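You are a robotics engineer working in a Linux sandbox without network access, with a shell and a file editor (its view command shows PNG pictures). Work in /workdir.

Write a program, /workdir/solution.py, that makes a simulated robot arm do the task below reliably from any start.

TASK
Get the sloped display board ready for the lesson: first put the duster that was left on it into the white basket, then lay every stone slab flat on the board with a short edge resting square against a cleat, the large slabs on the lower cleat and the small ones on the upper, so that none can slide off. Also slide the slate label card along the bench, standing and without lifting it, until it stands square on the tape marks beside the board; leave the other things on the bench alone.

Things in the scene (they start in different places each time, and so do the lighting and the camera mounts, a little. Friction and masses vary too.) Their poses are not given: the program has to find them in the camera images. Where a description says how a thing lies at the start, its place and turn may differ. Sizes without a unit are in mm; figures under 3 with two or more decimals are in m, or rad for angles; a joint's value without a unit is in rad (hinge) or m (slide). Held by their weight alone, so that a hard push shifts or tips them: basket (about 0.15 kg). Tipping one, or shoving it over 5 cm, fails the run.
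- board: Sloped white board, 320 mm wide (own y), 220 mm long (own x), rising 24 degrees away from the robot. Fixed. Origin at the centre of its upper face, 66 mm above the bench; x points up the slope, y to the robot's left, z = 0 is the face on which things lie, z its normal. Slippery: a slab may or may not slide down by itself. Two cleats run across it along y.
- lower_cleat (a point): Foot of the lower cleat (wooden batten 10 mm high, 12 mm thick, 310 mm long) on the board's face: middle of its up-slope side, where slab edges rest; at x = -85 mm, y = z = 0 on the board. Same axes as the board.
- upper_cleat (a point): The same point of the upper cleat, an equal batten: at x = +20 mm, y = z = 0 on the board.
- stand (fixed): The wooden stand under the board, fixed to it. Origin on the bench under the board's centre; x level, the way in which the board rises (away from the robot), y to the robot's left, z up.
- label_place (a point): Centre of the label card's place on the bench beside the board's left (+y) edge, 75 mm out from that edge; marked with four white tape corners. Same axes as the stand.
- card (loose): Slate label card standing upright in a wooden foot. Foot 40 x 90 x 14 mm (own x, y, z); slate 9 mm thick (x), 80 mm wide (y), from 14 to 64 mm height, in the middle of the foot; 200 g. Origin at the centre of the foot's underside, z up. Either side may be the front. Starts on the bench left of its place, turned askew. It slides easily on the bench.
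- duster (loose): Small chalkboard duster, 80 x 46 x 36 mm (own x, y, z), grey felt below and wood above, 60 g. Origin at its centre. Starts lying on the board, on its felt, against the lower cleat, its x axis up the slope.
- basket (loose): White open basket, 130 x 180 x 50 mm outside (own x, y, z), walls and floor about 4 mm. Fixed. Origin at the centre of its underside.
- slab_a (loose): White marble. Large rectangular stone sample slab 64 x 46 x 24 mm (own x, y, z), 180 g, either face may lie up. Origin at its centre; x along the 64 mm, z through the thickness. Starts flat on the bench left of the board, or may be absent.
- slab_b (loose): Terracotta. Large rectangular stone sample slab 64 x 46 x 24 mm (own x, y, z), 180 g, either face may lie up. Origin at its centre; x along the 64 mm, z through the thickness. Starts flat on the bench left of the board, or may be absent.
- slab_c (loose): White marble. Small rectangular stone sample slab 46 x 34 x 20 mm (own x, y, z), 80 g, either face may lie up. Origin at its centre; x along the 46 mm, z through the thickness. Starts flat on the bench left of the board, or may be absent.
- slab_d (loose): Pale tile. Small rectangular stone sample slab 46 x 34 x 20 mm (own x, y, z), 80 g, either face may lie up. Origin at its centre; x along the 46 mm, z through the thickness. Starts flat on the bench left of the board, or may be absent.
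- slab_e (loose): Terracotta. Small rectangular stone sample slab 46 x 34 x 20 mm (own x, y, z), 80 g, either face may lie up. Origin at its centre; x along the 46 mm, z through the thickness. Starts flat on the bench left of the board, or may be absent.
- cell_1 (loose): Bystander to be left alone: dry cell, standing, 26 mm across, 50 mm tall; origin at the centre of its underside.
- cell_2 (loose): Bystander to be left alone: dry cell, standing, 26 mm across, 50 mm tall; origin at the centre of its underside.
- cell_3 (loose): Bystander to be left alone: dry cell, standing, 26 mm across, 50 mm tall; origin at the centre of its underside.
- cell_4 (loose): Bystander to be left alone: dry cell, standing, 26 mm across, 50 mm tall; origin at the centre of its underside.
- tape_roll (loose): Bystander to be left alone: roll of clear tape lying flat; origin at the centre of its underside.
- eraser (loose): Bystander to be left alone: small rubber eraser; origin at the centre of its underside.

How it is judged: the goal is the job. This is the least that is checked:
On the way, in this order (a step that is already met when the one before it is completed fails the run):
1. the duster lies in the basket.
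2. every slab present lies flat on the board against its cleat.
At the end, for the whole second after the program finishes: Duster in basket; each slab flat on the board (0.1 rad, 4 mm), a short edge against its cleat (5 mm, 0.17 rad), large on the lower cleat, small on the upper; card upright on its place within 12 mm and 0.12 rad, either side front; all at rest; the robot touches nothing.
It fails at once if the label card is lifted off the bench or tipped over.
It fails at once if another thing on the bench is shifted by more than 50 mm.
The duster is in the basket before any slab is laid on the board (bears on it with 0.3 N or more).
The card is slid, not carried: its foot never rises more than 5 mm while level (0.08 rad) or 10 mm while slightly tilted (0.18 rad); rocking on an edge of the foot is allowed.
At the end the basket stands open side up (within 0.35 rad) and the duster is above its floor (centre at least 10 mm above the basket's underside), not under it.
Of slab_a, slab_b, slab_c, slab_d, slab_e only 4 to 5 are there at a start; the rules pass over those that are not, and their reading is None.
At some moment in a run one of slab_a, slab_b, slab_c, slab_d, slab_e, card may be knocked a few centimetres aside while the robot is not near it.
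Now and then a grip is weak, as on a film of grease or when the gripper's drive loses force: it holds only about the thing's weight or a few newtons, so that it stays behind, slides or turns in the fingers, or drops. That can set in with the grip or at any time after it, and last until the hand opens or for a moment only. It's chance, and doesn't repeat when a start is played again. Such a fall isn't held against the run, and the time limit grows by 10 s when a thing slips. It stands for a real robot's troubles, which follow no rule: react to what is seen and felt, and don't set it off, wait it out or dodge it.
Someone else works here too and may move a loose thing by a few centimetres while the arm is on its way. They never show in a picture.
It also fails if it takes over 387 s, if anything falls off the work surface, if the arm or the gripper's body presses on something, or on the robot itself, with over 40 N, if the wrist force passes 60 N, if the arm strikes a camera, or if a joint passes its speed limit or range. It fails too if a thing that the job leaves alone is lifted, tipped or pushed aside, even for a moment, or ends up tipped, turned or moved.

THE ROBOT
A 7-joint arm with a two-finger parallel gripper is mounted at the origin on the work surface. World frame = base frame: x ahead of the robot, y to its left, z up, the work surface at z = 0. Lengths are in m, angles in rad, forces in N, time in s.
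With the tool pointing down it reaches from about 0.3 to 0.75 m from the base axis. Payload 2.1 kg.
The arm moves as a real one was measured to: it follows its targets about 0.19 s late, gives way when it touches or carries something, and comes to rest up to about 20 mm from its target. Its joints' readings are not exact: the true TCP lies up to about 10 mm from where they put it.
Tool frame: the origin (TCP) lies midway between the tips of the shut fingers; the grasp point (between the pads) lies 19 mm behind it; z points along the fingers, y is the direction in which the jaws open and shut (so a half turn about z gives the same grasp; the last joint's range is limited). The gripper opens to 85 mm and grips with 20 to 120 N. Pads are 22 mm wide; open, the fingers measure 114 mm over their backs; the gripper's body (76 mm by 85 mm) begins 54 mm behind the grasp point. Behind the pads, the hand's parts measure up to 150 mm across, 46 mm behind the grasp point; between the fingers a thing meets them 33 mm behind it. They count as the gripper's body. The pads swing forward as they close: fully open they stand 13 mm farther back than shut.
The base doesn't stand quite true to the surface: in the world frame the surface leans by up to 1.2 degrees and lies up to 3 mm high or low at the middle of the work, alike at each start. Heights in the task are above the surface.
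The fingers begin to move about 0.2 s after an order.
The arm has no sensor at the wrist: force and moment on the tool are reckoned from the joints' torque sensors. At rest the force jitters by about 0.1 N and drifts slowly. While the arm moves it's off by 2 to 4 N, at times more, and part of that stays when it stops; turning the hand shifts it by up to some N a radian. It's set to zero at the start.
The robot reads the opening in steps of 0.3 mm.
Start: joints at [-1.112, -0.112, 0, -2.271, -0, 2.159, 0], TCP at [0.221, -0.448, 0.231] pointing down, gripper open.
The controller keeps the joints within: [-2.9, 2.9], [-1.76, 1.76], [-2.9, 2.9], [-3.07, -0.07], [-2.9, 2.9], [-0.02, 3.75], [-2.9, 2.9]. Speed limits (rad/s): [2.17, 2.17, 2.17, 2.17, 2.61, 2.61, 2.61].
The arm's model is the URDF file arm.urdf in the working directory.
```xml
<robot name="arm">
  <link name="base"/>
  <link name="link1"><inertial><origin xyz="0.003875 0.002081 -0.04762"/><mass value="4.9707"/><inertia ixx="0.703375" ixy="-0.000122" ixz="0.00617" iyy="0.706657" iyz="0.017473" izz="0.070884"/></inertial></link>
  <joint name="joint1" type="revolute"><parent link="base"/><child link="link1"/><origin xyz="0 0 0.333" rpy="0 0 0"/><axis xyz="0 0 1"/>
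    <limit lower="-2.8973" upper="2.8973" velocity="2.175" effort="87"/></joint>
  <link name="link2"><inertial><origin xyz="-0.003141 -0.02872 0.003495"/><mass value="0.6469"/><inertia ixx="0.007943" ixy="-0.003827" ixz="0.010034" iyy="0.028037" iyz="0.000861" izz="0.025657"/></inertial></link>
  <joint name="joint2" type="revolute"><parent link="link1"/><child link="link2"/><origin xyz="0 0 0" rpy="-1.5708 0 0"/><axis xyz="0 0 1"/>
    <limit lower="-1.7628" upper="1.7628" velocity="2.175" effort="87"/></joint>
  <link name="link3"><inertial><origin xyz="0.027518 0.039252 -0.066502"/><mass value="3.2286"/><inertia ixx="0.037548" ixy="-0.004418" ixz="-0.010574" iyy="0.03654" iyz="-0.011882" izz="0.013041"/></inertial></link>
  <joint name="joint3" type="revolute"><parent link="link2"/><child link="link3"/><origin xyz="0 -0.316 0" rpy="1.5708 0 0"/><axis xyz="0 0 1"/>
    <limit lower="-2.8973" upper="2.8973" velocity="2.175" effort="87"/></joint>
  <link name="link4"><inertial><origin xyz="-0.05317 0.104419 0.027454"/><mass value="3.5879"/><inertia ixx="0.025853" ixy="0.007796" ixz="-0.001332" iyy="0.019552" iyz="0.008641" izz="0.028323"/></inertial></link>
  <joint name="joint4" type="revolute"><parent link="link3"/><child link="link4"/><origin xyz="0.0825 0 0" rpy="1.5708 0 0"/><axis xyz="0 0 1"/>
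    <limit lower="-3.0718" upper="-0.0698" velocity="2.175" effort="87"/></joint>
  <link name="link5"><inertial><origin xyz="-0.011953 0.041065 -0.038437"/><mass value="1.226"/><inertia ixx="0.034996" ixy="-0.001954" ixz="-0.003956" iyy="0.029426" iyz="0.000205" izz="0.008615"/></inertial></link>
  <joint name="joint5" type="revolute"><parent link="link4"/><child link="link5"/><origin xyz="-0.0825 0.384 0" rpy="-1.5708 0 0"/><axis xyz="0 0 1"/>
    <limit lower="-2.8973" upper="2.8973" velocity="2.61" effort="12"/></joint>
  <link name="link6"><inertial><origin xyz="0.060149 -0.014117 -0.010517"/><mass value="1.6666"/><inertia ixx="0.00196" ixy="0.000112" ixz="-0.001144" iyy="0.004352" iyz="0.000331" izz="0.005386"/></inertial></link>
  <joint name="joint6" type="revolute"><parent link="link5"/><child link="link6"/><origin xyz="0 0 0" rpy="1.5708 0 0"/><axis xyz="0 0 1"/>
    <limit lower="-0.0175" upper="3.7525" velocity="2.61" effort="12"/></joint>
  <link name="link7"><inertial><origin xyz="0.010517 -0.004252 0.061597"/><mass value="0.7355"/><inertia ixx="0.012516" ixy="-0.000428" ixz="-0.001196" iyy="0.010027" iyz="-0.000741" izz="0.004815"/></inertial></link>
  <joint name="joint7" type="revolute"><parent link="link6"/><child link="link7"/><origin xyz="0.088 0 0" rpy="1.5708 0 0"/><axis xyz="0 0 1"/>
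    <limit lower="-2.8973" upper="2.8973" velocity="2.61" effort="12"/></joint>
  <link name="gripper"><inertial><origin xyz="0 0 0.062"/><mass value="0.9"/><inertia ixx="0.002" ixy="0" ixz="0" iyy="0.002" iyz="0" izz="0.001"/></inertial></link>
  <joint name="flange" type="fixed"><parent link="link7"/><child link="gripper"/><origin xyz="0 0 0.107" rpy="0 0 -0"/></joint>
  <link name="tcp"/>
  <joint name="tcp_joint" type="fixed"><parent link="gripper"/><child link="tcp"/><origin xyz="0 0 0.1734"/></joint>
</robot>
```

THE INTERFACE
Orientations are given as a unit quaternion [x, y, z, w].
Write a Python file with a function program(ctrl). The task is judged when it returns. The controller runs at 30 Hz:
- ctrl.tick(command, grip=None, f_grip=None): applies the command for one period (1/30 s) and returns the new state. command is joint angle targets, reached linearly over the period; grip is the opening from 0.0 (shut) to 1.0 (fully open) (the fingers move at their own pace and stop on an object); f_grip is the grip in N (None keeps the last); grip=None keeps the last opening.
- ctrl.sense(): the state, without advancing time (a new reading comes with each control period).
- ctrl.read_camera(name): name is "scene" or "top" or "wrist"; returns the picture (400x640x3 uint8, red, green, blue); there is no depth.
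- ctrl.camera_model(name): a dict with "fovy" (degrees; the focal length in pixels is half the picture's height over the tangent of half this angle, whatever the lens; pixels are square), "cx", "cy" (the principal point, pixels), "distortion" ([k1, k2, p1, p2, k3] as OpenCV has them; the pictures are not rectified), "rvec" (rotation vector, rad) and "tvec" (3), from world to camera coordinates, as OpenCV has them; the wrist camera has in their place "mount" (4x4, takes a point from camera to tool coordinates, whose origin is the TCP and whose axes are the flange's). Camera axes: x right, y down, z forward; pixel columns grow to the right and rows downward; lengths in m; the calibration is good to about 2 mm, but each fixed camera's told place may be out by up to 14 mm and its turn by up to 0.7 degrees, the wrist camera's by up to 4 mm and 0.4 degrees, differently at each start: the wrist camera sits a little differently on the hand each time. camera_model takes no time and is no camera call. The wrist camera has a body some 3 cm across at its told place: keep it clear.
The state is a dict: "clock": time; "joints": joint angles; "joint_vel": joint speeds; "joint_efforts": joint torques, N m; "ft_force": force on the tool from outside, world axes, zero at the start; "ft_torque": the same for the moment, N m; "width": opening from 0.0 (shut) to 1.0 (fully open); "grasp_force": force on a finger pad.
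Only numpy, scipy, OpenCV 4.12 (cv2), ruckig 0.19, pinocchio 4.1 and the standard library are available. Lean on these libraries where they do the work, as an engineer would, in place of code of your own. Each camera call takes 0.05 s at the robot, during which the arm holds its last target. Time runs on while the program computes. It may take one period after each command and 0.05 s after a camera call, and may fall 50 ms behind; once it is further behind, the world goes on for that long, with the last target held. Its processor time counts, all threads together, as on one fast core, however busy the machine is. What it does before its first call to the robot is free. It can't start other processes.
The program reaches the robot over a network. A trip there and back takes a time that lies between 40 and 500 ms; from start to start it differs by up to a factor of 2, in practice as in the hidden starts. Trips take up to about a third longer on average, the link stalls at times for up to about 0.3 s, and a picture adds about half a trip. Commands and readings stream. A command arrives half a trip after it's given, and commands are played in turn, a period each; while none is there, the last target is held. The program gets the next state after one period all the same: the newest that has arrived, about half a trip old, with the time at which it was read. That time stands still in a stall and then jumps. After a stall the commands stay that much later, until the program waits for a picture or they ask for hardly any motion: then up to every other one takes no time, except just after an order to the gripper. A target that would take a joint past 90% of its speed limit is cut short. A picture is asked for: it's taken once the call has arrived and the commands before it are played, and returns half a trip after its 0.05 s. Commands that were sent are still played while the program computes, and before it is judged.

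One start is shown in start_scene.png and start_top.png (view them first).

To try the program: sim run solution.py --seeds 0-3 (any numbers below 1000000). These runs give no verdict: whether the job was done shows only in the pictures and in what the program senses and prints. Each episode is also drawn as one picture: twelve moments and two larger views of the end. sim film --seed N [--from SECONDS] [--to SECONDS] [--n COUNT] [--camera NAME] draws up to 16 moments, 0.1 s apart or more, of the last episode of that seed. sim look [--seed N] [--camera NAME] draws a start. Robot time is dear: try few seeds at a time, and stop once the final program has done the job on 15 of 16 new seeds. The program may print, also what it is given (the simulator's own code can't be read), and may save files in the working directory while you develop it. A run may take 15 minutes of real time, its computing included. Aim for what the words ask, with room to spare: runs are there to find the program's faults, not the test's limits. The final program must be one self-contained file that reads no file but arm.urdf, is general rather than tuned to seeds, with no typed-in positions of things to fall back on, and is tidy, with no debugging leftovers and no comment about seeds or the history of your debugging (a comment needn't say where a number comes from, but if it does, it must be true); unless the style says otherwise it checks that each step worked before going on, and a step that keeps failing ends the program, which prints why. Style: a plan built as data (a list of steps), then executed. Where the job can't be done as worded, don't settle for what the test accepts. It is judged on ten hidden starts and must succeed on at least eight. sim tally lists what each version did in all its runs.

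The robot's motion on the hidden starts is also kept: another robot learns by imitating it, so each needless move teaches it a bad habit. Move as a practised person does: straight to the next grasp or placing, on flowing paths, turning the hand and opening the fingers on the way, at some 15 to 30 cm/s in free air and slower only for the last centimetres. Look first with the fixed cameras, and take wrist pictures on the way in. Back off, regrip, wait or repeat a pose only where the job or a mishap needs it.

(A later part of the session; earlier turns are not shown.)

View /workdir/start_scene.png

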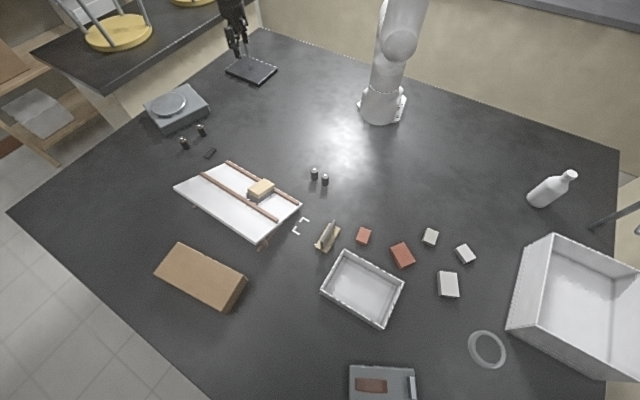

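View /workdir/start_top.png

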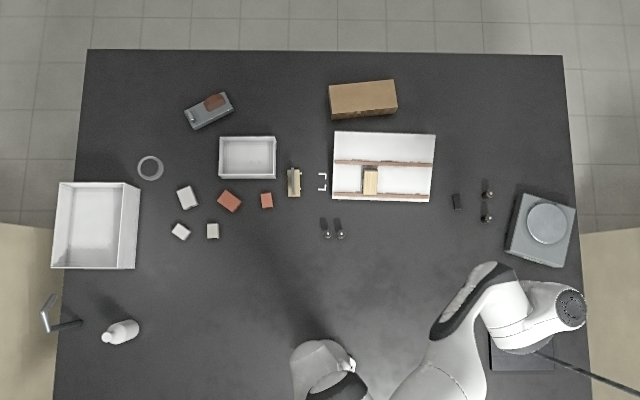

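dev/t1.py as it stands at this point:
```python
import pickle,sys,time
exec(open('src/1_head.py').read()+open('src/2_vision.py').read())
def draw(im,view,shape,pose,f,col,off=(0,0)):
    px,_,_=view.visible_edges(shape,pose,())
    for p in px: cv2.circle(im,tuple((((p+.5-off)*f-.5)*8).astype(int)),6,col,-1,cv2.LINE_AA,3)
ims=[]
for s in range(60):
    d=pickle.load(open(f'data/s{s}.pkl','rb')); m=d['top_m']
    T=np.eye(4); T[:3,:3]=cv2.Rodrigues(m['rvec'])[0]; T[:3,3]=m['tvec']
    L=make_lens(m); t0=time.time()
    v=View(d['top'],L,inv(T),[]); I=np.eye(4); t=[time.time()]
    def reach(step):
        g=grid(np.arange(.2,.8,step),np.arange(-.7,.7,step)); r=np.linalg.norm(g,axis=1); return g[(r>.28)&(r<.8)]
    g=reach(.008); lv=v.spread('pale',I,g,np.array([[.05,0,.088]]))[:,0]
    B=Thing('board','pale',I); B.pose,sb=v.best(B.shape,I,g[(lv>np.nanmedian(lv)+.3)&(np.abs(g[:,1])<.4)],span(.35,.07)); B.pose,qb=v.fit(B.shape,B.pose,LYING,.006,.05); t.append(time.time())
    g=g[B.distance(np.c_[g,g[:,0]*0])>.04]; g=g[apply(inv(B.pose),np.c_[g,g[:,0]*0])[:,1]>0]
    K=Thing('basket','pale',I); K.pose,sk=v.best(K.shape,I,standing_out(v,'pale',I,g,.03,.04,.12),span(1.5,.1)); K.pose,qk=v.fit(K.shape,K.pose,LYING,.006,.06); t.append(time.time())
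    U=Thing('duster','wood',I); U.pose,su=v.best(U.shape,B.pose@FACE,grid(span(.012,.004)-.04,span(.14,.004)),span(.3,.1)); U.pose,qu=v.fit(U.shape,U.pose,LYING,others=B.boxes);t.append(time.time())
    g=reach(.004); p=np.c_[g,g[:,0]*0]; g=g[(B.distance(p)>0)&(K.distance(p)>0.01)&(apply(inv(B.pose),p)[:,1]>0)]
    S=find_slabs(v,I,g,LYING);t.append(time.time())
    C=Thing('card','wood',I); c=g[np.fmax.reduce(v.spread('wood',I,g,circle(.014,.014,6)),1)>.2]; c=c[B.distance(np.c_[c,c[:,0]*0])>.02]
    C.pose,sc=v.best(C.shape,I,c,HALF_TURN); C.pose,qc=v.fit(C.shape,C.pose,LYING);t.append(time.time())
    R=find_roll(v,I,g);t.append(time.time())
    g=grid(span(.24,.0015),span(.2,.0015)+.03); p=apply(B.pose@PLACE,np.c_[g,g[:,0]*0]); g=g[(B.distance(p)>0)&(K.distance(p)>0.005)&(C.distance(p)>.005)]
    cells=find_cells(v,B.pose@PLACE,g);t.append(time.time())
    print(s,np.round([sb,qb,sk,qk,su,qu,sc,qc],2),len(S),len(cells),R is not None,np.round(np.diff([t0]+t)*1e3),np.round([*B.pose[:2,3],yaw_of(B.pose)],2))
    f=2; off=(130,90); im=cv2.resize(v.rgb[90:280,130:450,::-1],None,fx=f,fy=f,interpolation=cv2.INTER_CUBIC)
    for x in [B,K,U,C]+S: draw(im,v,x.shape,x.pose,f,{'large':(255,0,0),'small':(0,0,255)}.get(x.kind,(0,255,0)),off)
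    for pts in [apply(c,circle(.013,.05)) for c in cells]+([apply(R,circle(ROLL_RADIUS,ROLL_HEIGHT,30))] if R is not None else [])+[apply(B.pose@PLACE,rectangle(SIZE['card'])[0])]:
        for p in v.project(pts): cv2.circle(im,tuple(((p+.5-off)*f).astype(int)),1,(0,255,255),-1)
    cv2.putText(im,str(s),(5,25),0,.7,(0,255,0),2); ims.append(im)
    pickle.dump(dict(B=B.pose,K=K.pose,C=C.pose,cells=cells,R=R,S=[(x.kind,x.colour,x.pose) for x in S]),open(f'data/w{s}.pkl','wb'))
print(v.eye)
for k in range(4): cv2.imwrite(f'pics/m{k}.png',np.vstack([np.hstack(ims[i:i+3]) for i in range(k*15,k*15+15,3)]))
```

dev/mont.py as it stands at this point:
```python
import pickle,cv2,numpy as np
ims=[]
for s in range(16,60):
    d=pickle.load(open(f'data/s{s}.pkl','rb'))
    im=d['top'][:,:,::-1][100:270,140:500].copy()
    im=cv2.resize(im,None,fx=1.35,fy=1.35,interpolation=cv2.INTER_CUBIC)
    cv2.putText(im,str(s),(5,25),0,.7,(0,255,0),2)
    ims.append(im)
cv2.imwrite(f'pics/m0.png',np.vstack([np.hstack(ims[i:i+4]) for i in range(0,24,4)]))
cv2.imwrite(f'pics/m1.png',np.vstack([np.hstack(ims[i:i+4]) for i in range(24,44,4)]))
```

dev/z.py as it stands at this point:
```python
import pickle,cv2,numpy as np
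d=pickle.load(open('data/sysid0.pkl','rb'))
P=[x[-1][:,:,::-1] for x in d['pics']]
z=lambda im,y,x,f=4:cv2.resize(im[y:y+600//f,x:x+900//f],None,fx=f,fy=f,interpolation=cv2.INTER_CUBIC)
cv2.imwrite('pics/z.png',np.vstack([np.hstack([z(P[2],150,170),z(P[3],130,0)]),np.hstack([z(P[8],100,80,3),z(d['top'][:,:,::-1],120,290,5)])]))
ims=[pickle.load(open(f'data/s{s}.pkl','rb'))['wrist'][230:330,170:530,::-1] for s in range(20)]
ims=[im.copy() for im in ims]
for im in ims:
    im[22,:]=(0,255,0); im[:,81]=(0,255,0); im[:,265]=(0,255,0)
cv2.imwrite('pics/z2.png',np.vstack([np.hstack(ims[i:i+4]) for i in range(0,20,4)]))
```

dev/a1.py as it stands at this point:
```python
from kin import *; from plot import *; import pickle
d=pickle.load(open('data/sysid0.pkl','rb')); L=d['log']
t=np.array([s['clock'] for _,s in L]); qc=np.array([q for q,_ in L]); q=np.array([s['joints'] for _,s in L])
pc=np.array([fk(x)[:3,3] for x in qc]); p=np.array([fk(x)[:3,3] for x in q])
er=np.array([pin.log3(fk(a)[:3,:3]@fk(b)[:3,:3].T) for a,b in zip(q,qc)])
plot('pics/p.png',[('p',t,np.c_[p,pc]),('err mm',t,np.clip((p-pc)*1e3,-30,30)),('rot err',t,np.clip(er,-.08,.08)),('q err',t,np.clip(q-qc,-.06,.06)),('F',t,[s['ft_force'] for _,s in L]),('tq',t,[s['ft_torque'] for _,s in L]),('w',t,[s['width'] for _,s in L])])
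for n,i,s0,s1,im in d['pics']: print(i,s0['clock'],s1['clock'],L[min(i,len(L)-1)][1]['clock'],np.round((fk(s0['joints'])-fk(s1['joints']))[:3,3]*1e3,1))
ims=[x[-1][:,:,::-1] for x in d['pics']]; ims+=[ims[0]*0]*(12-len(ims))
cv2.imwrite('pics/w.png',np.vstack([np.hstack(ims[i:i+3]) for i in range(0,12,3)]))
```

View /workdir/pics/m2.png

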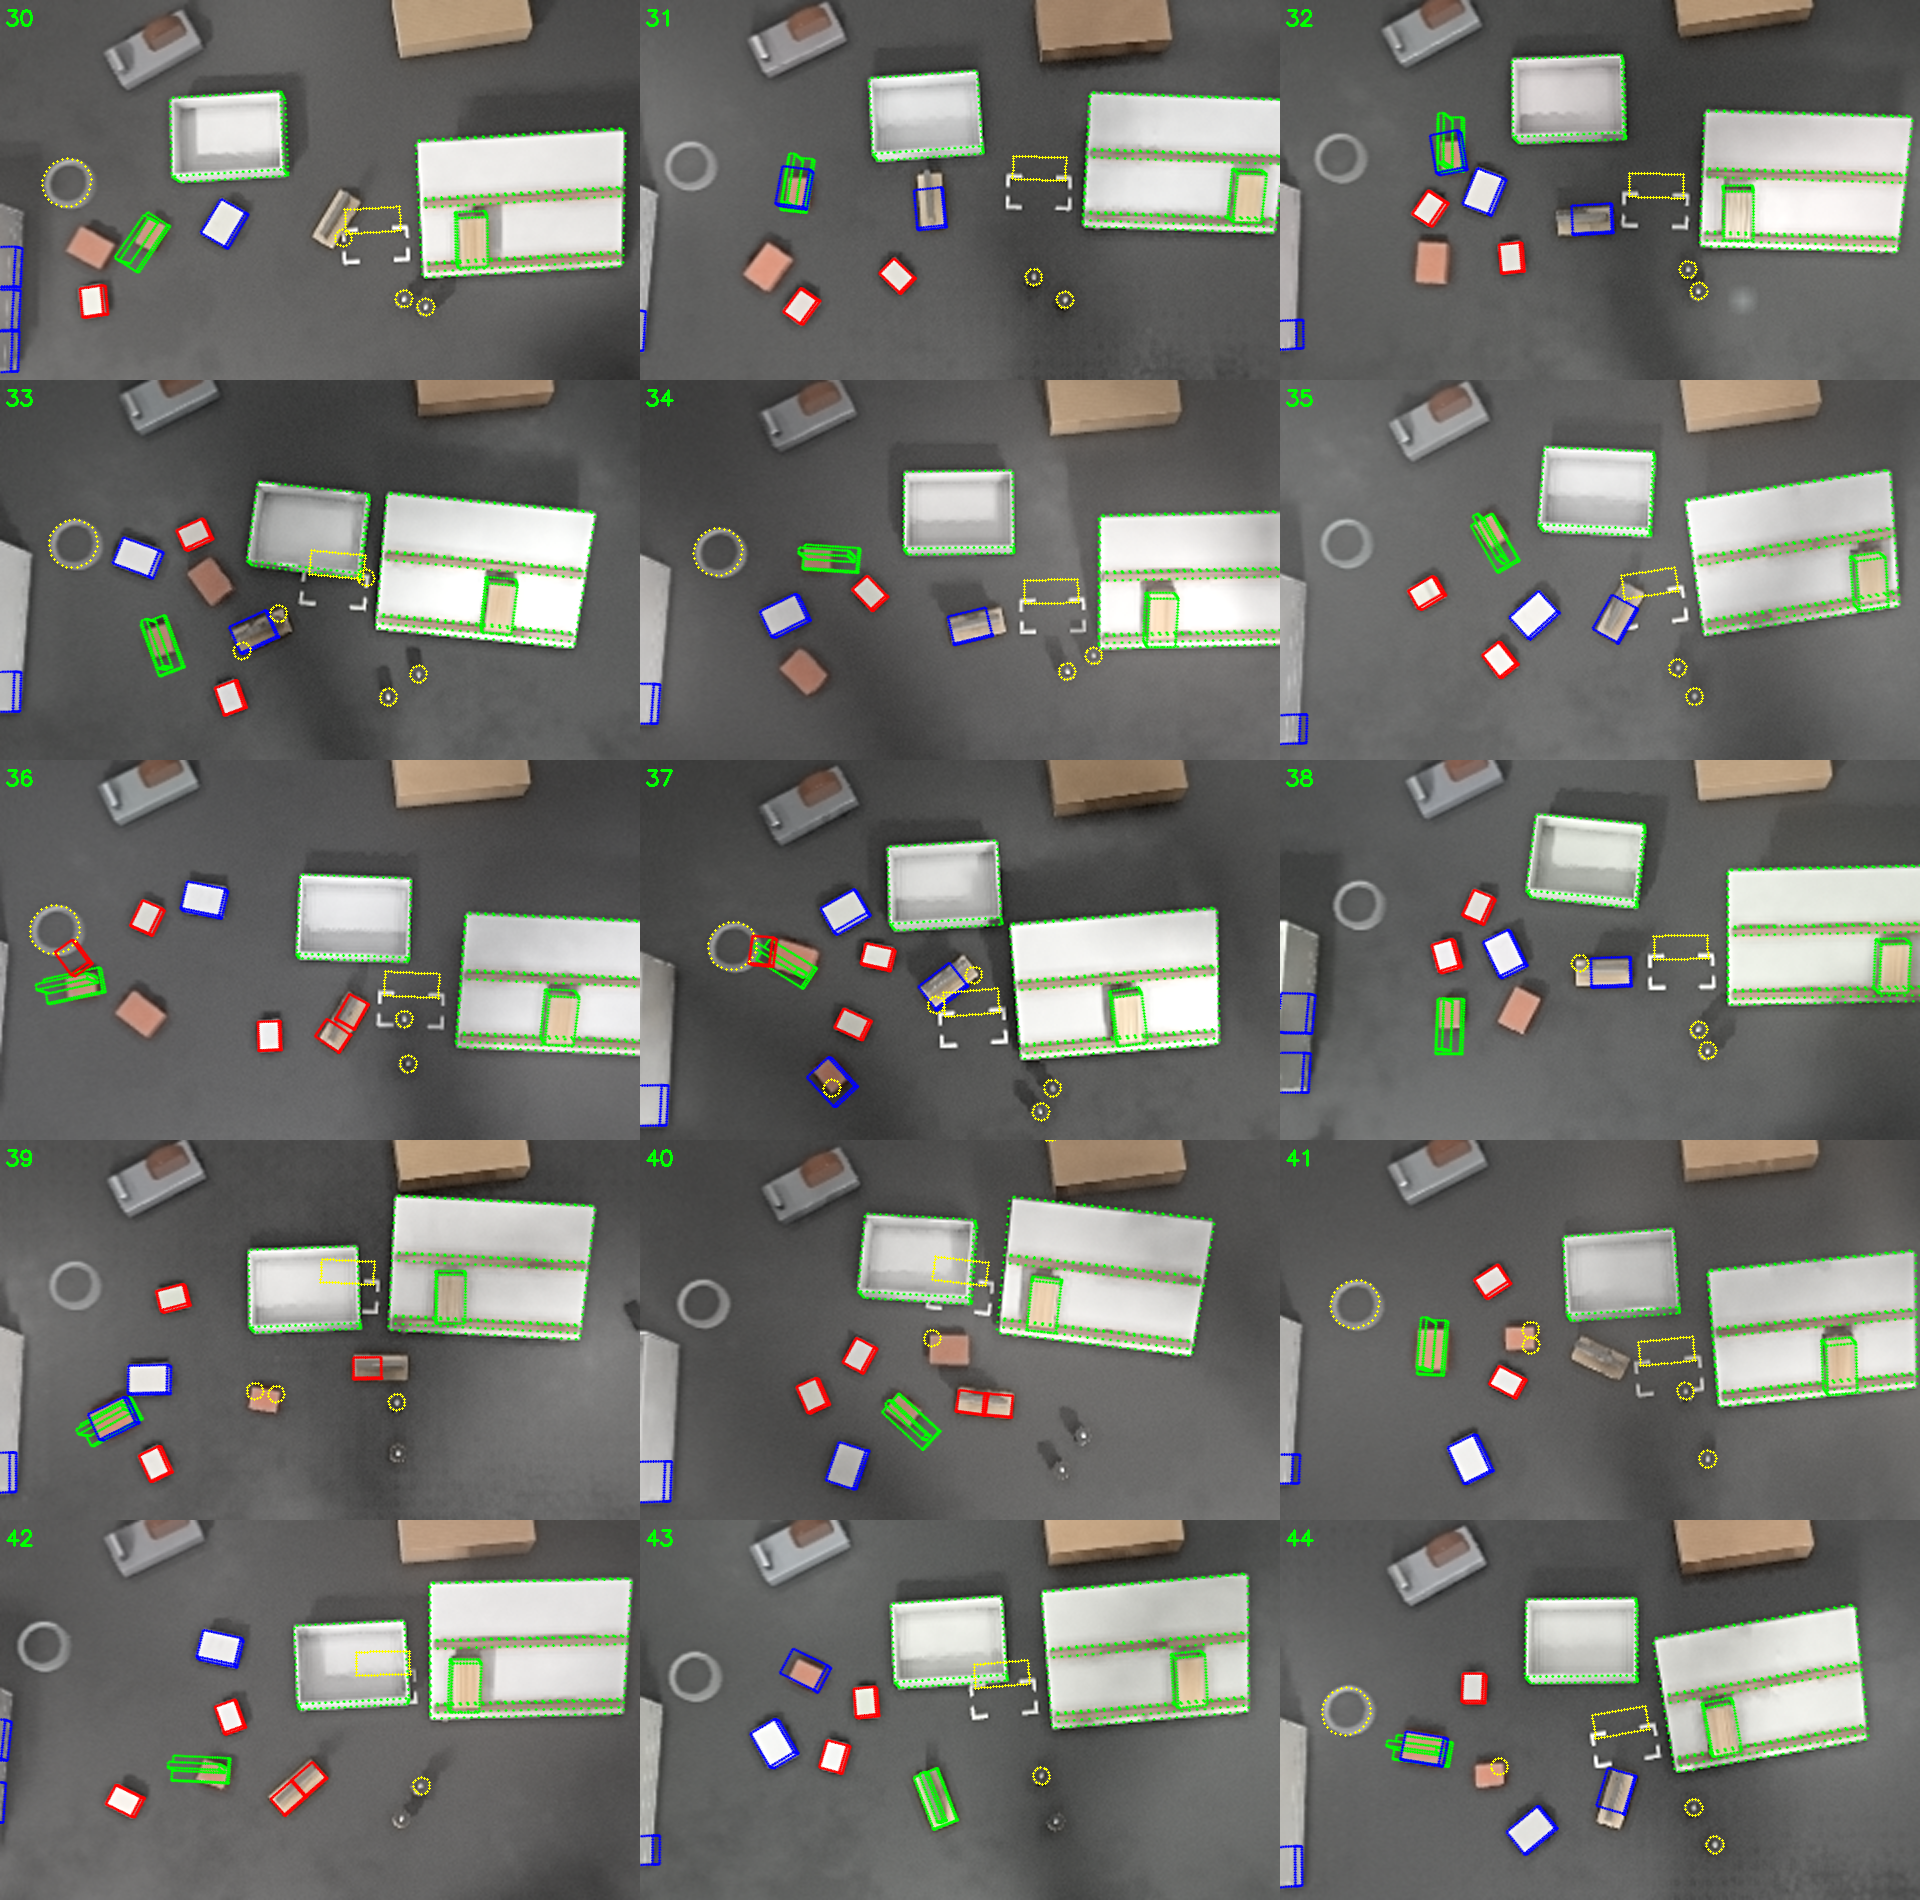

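```bash
cd /workdir; cat > dev/t2.py <<'E'
import pickle,sys,time
exec(open('src/1_head.py').read()+open('src/2_vision.py').read())
np.set_printoptions(precision=2,suppress=True,linewidth=160)
acc=[];rows=[]
for s in range(60):
    d=pickle.load(open(f'data/s{s}.pkl','rb')); m=d['top_m']; w=pickle.load(open(f'data/w{s}.pkl','rb'))
    T=np.eye(4); T[:3,:3]=cv2.Rodrigues(m['rvec'])[0]; T[:3,3]=m['tvec']
    v=View(d['top'],make_lens(m),inv(T),[])
    g=grid(span(.1,.0005),span(.1,.0005)); im=v.spread('pale',w['B']@PLACE,g,np.zeros((1,3))).reshape(401,401); acc.append(np.exp(im))
    if s%4==0:
      n,lab,st,c=cv2.connectedComponentsWithStats((v.features['warm']>.13).astype(np.uint8))
      print(s,[ (int(st[i,4]),round(float(np.median(v.features['warm'][lab==i])),2),round(float(np.median(v.features['red'][lab==i])),2)) for i in range(1,n) if 60<st[i,4] and 150<c[i,0]<450 and 120<c[i,1]<290], 'board %.2f'%v.values('warm',apply(w['B']@FACE,[[.07,0,0]]))[0])
a=np.median(acc,0); a=(a-a.min())/(a.max()-a.min())*255
a=cv2.resize(a.astype(np.uint8),None,fx=2,fy=2); a=cv2.cvtColor(a,8)
for k in range(0,802,40): a[k,::4]=(0,255,0); a[::4,k]=(0,255,0)
cv2.imwrite('pics/z.png',np.hstack([a,cv2.resize(cv2.cvtColor(np.vstack([np.hstack(acc[i*6:i*6+6]) for i in range(6)]).clip(0,255).astype(np.uint8),8),(802,802),interpolation=cv2.INTER_AREA)]))
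d=pickle.load(open('data/sysid0.pkl','rb'))
for k in (2,3,7,8):
      v=View(d['pics'][k][-1],make_lens(d['m']['wrist']),np.eye(4),[])
      n,lab,st,c=cv2.connectedComponentsWithStats((v.features['warm']>.13).astype(np.uint8))
      print(k,[ (c[i].astype(int).tolist(),round(float(np.median(v.features['warm'][lab==i])),2),round(float(np.median(v.features['red'][lab==i])),2)) for i in range(1,n) if 600<st[i,4]])
E
python3 dev/t2.py
```

View /workdir/pics/z.png

```text
0 [(1401, 0.23, 0.13), (481, 0.38, 0.28), (411, 0.19, 0.1), (274, 0.34, 0.24)] board 0.01
4 [(461, 0.22, 0.13), (469, 0.39, 0.29), (819, 0.22, 0.12), (264, 0.33, 0.25), (450, 0.2, 0.1)] board 0.01
8 [(451, 0.18, 0.08), (500, 0.39, 0.27), (474, 0.19, 0.1), (789, 0.19, 0.09), (303, 0.37, 0.26)] board 0.04
12 [(290, 0.35, 0.25), (526, 0.25, 0.14), (859, 0.25, 0.13), (374, 0.18, 0.08)] board 0.01
16 [(536, 0.25, 0.15), (480, 0.4, 0.29), (418, 0.19, 0.08), (873, 0.27, 0.13), (271, 0.33, 0.24)] board 0.01
20 [(413, 0.19, 0.09), (461, 0.37, 0.28), (376, 0.17, 0.12), (621, 0.18, 0.11), (273, 0.33, 0.26)] board 0.01
24 [(1220, 0.21, 0.11), (290, 0.2, 0.08), (488, 0.39, 0.29)] board 0.01
28 [(453, 0.39, 0.29), (521, 0.22, 0.12), (282, 0.35, 0.26), (776, 0.18, 0.08), (369, 0.18, 0.07)] board 0.01
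32 [(300, 0.35, 0.25), (499, 0.22, 0.13), (740, 0.17, 0.08), (318, 0.18, 0.07), (500, 0.39, 0.28)] board 0.02
36 [(286, 0.33, 0.25), (455, 0.21, 0.13), (473, 0.36, 0.27), (769, 0.22, 0.13), (344, 0.17, 0.09)] board -0.01
40 [(1246, 0.21, 0.12), (451, 0.34, 0.24), (404, 0.18, 0.08), (271, 0.33, 0.23)] board 0.02
44 [(1356, 0.23, 0.12), (482, 0.39, 0.29), (288, 0.36, 0.27), (399, 0.18, 0.08)] board 0.02
48 [(478, 0.39, 0.28), (1361, 0.2, 0.12), (279, 0.2, 0.08)] board 0.01
52 [(1382, 0.25, 0.12), (457, 0.19, 0.09), (489, 0.39, 0.29)] board 0.01
56 [(1356, 0.24, 0.13), (492, 0.41, 0.3), (477, 0.21, 0.11)] board 0.02
2 [([481, 98], 0.31, 0.16), ([145, 172], 0.33, 0.2), ([150, 200], 0.38, 0.22), ([244, 257], 0.27, 0.14), ([93, 293], 0.39, 0.23), ([342, 318], 0.36, 0.19)]
3 [([352, 41], 0.43, 0.31), ([172, 70], 0.28, 0.14), ([501, 168], 0.45, 0.32), ([21, 250], 0.41, 0.25), ([34, 361], 0.36, 0.19), ([164, 387], 0.36, 0.19)]
7 [([478, 216], 0.46, 0.33), ([291, 315], 0.45, 0.32)]
8 [([405, 206], 0.42, 0.3), ([218, 226], 0.27, 0.14), ([559, 296], 0.35, 0.24), ([36, 310], 0.28, 0.16), ([22, 339], 0.25, 0.1)]
```

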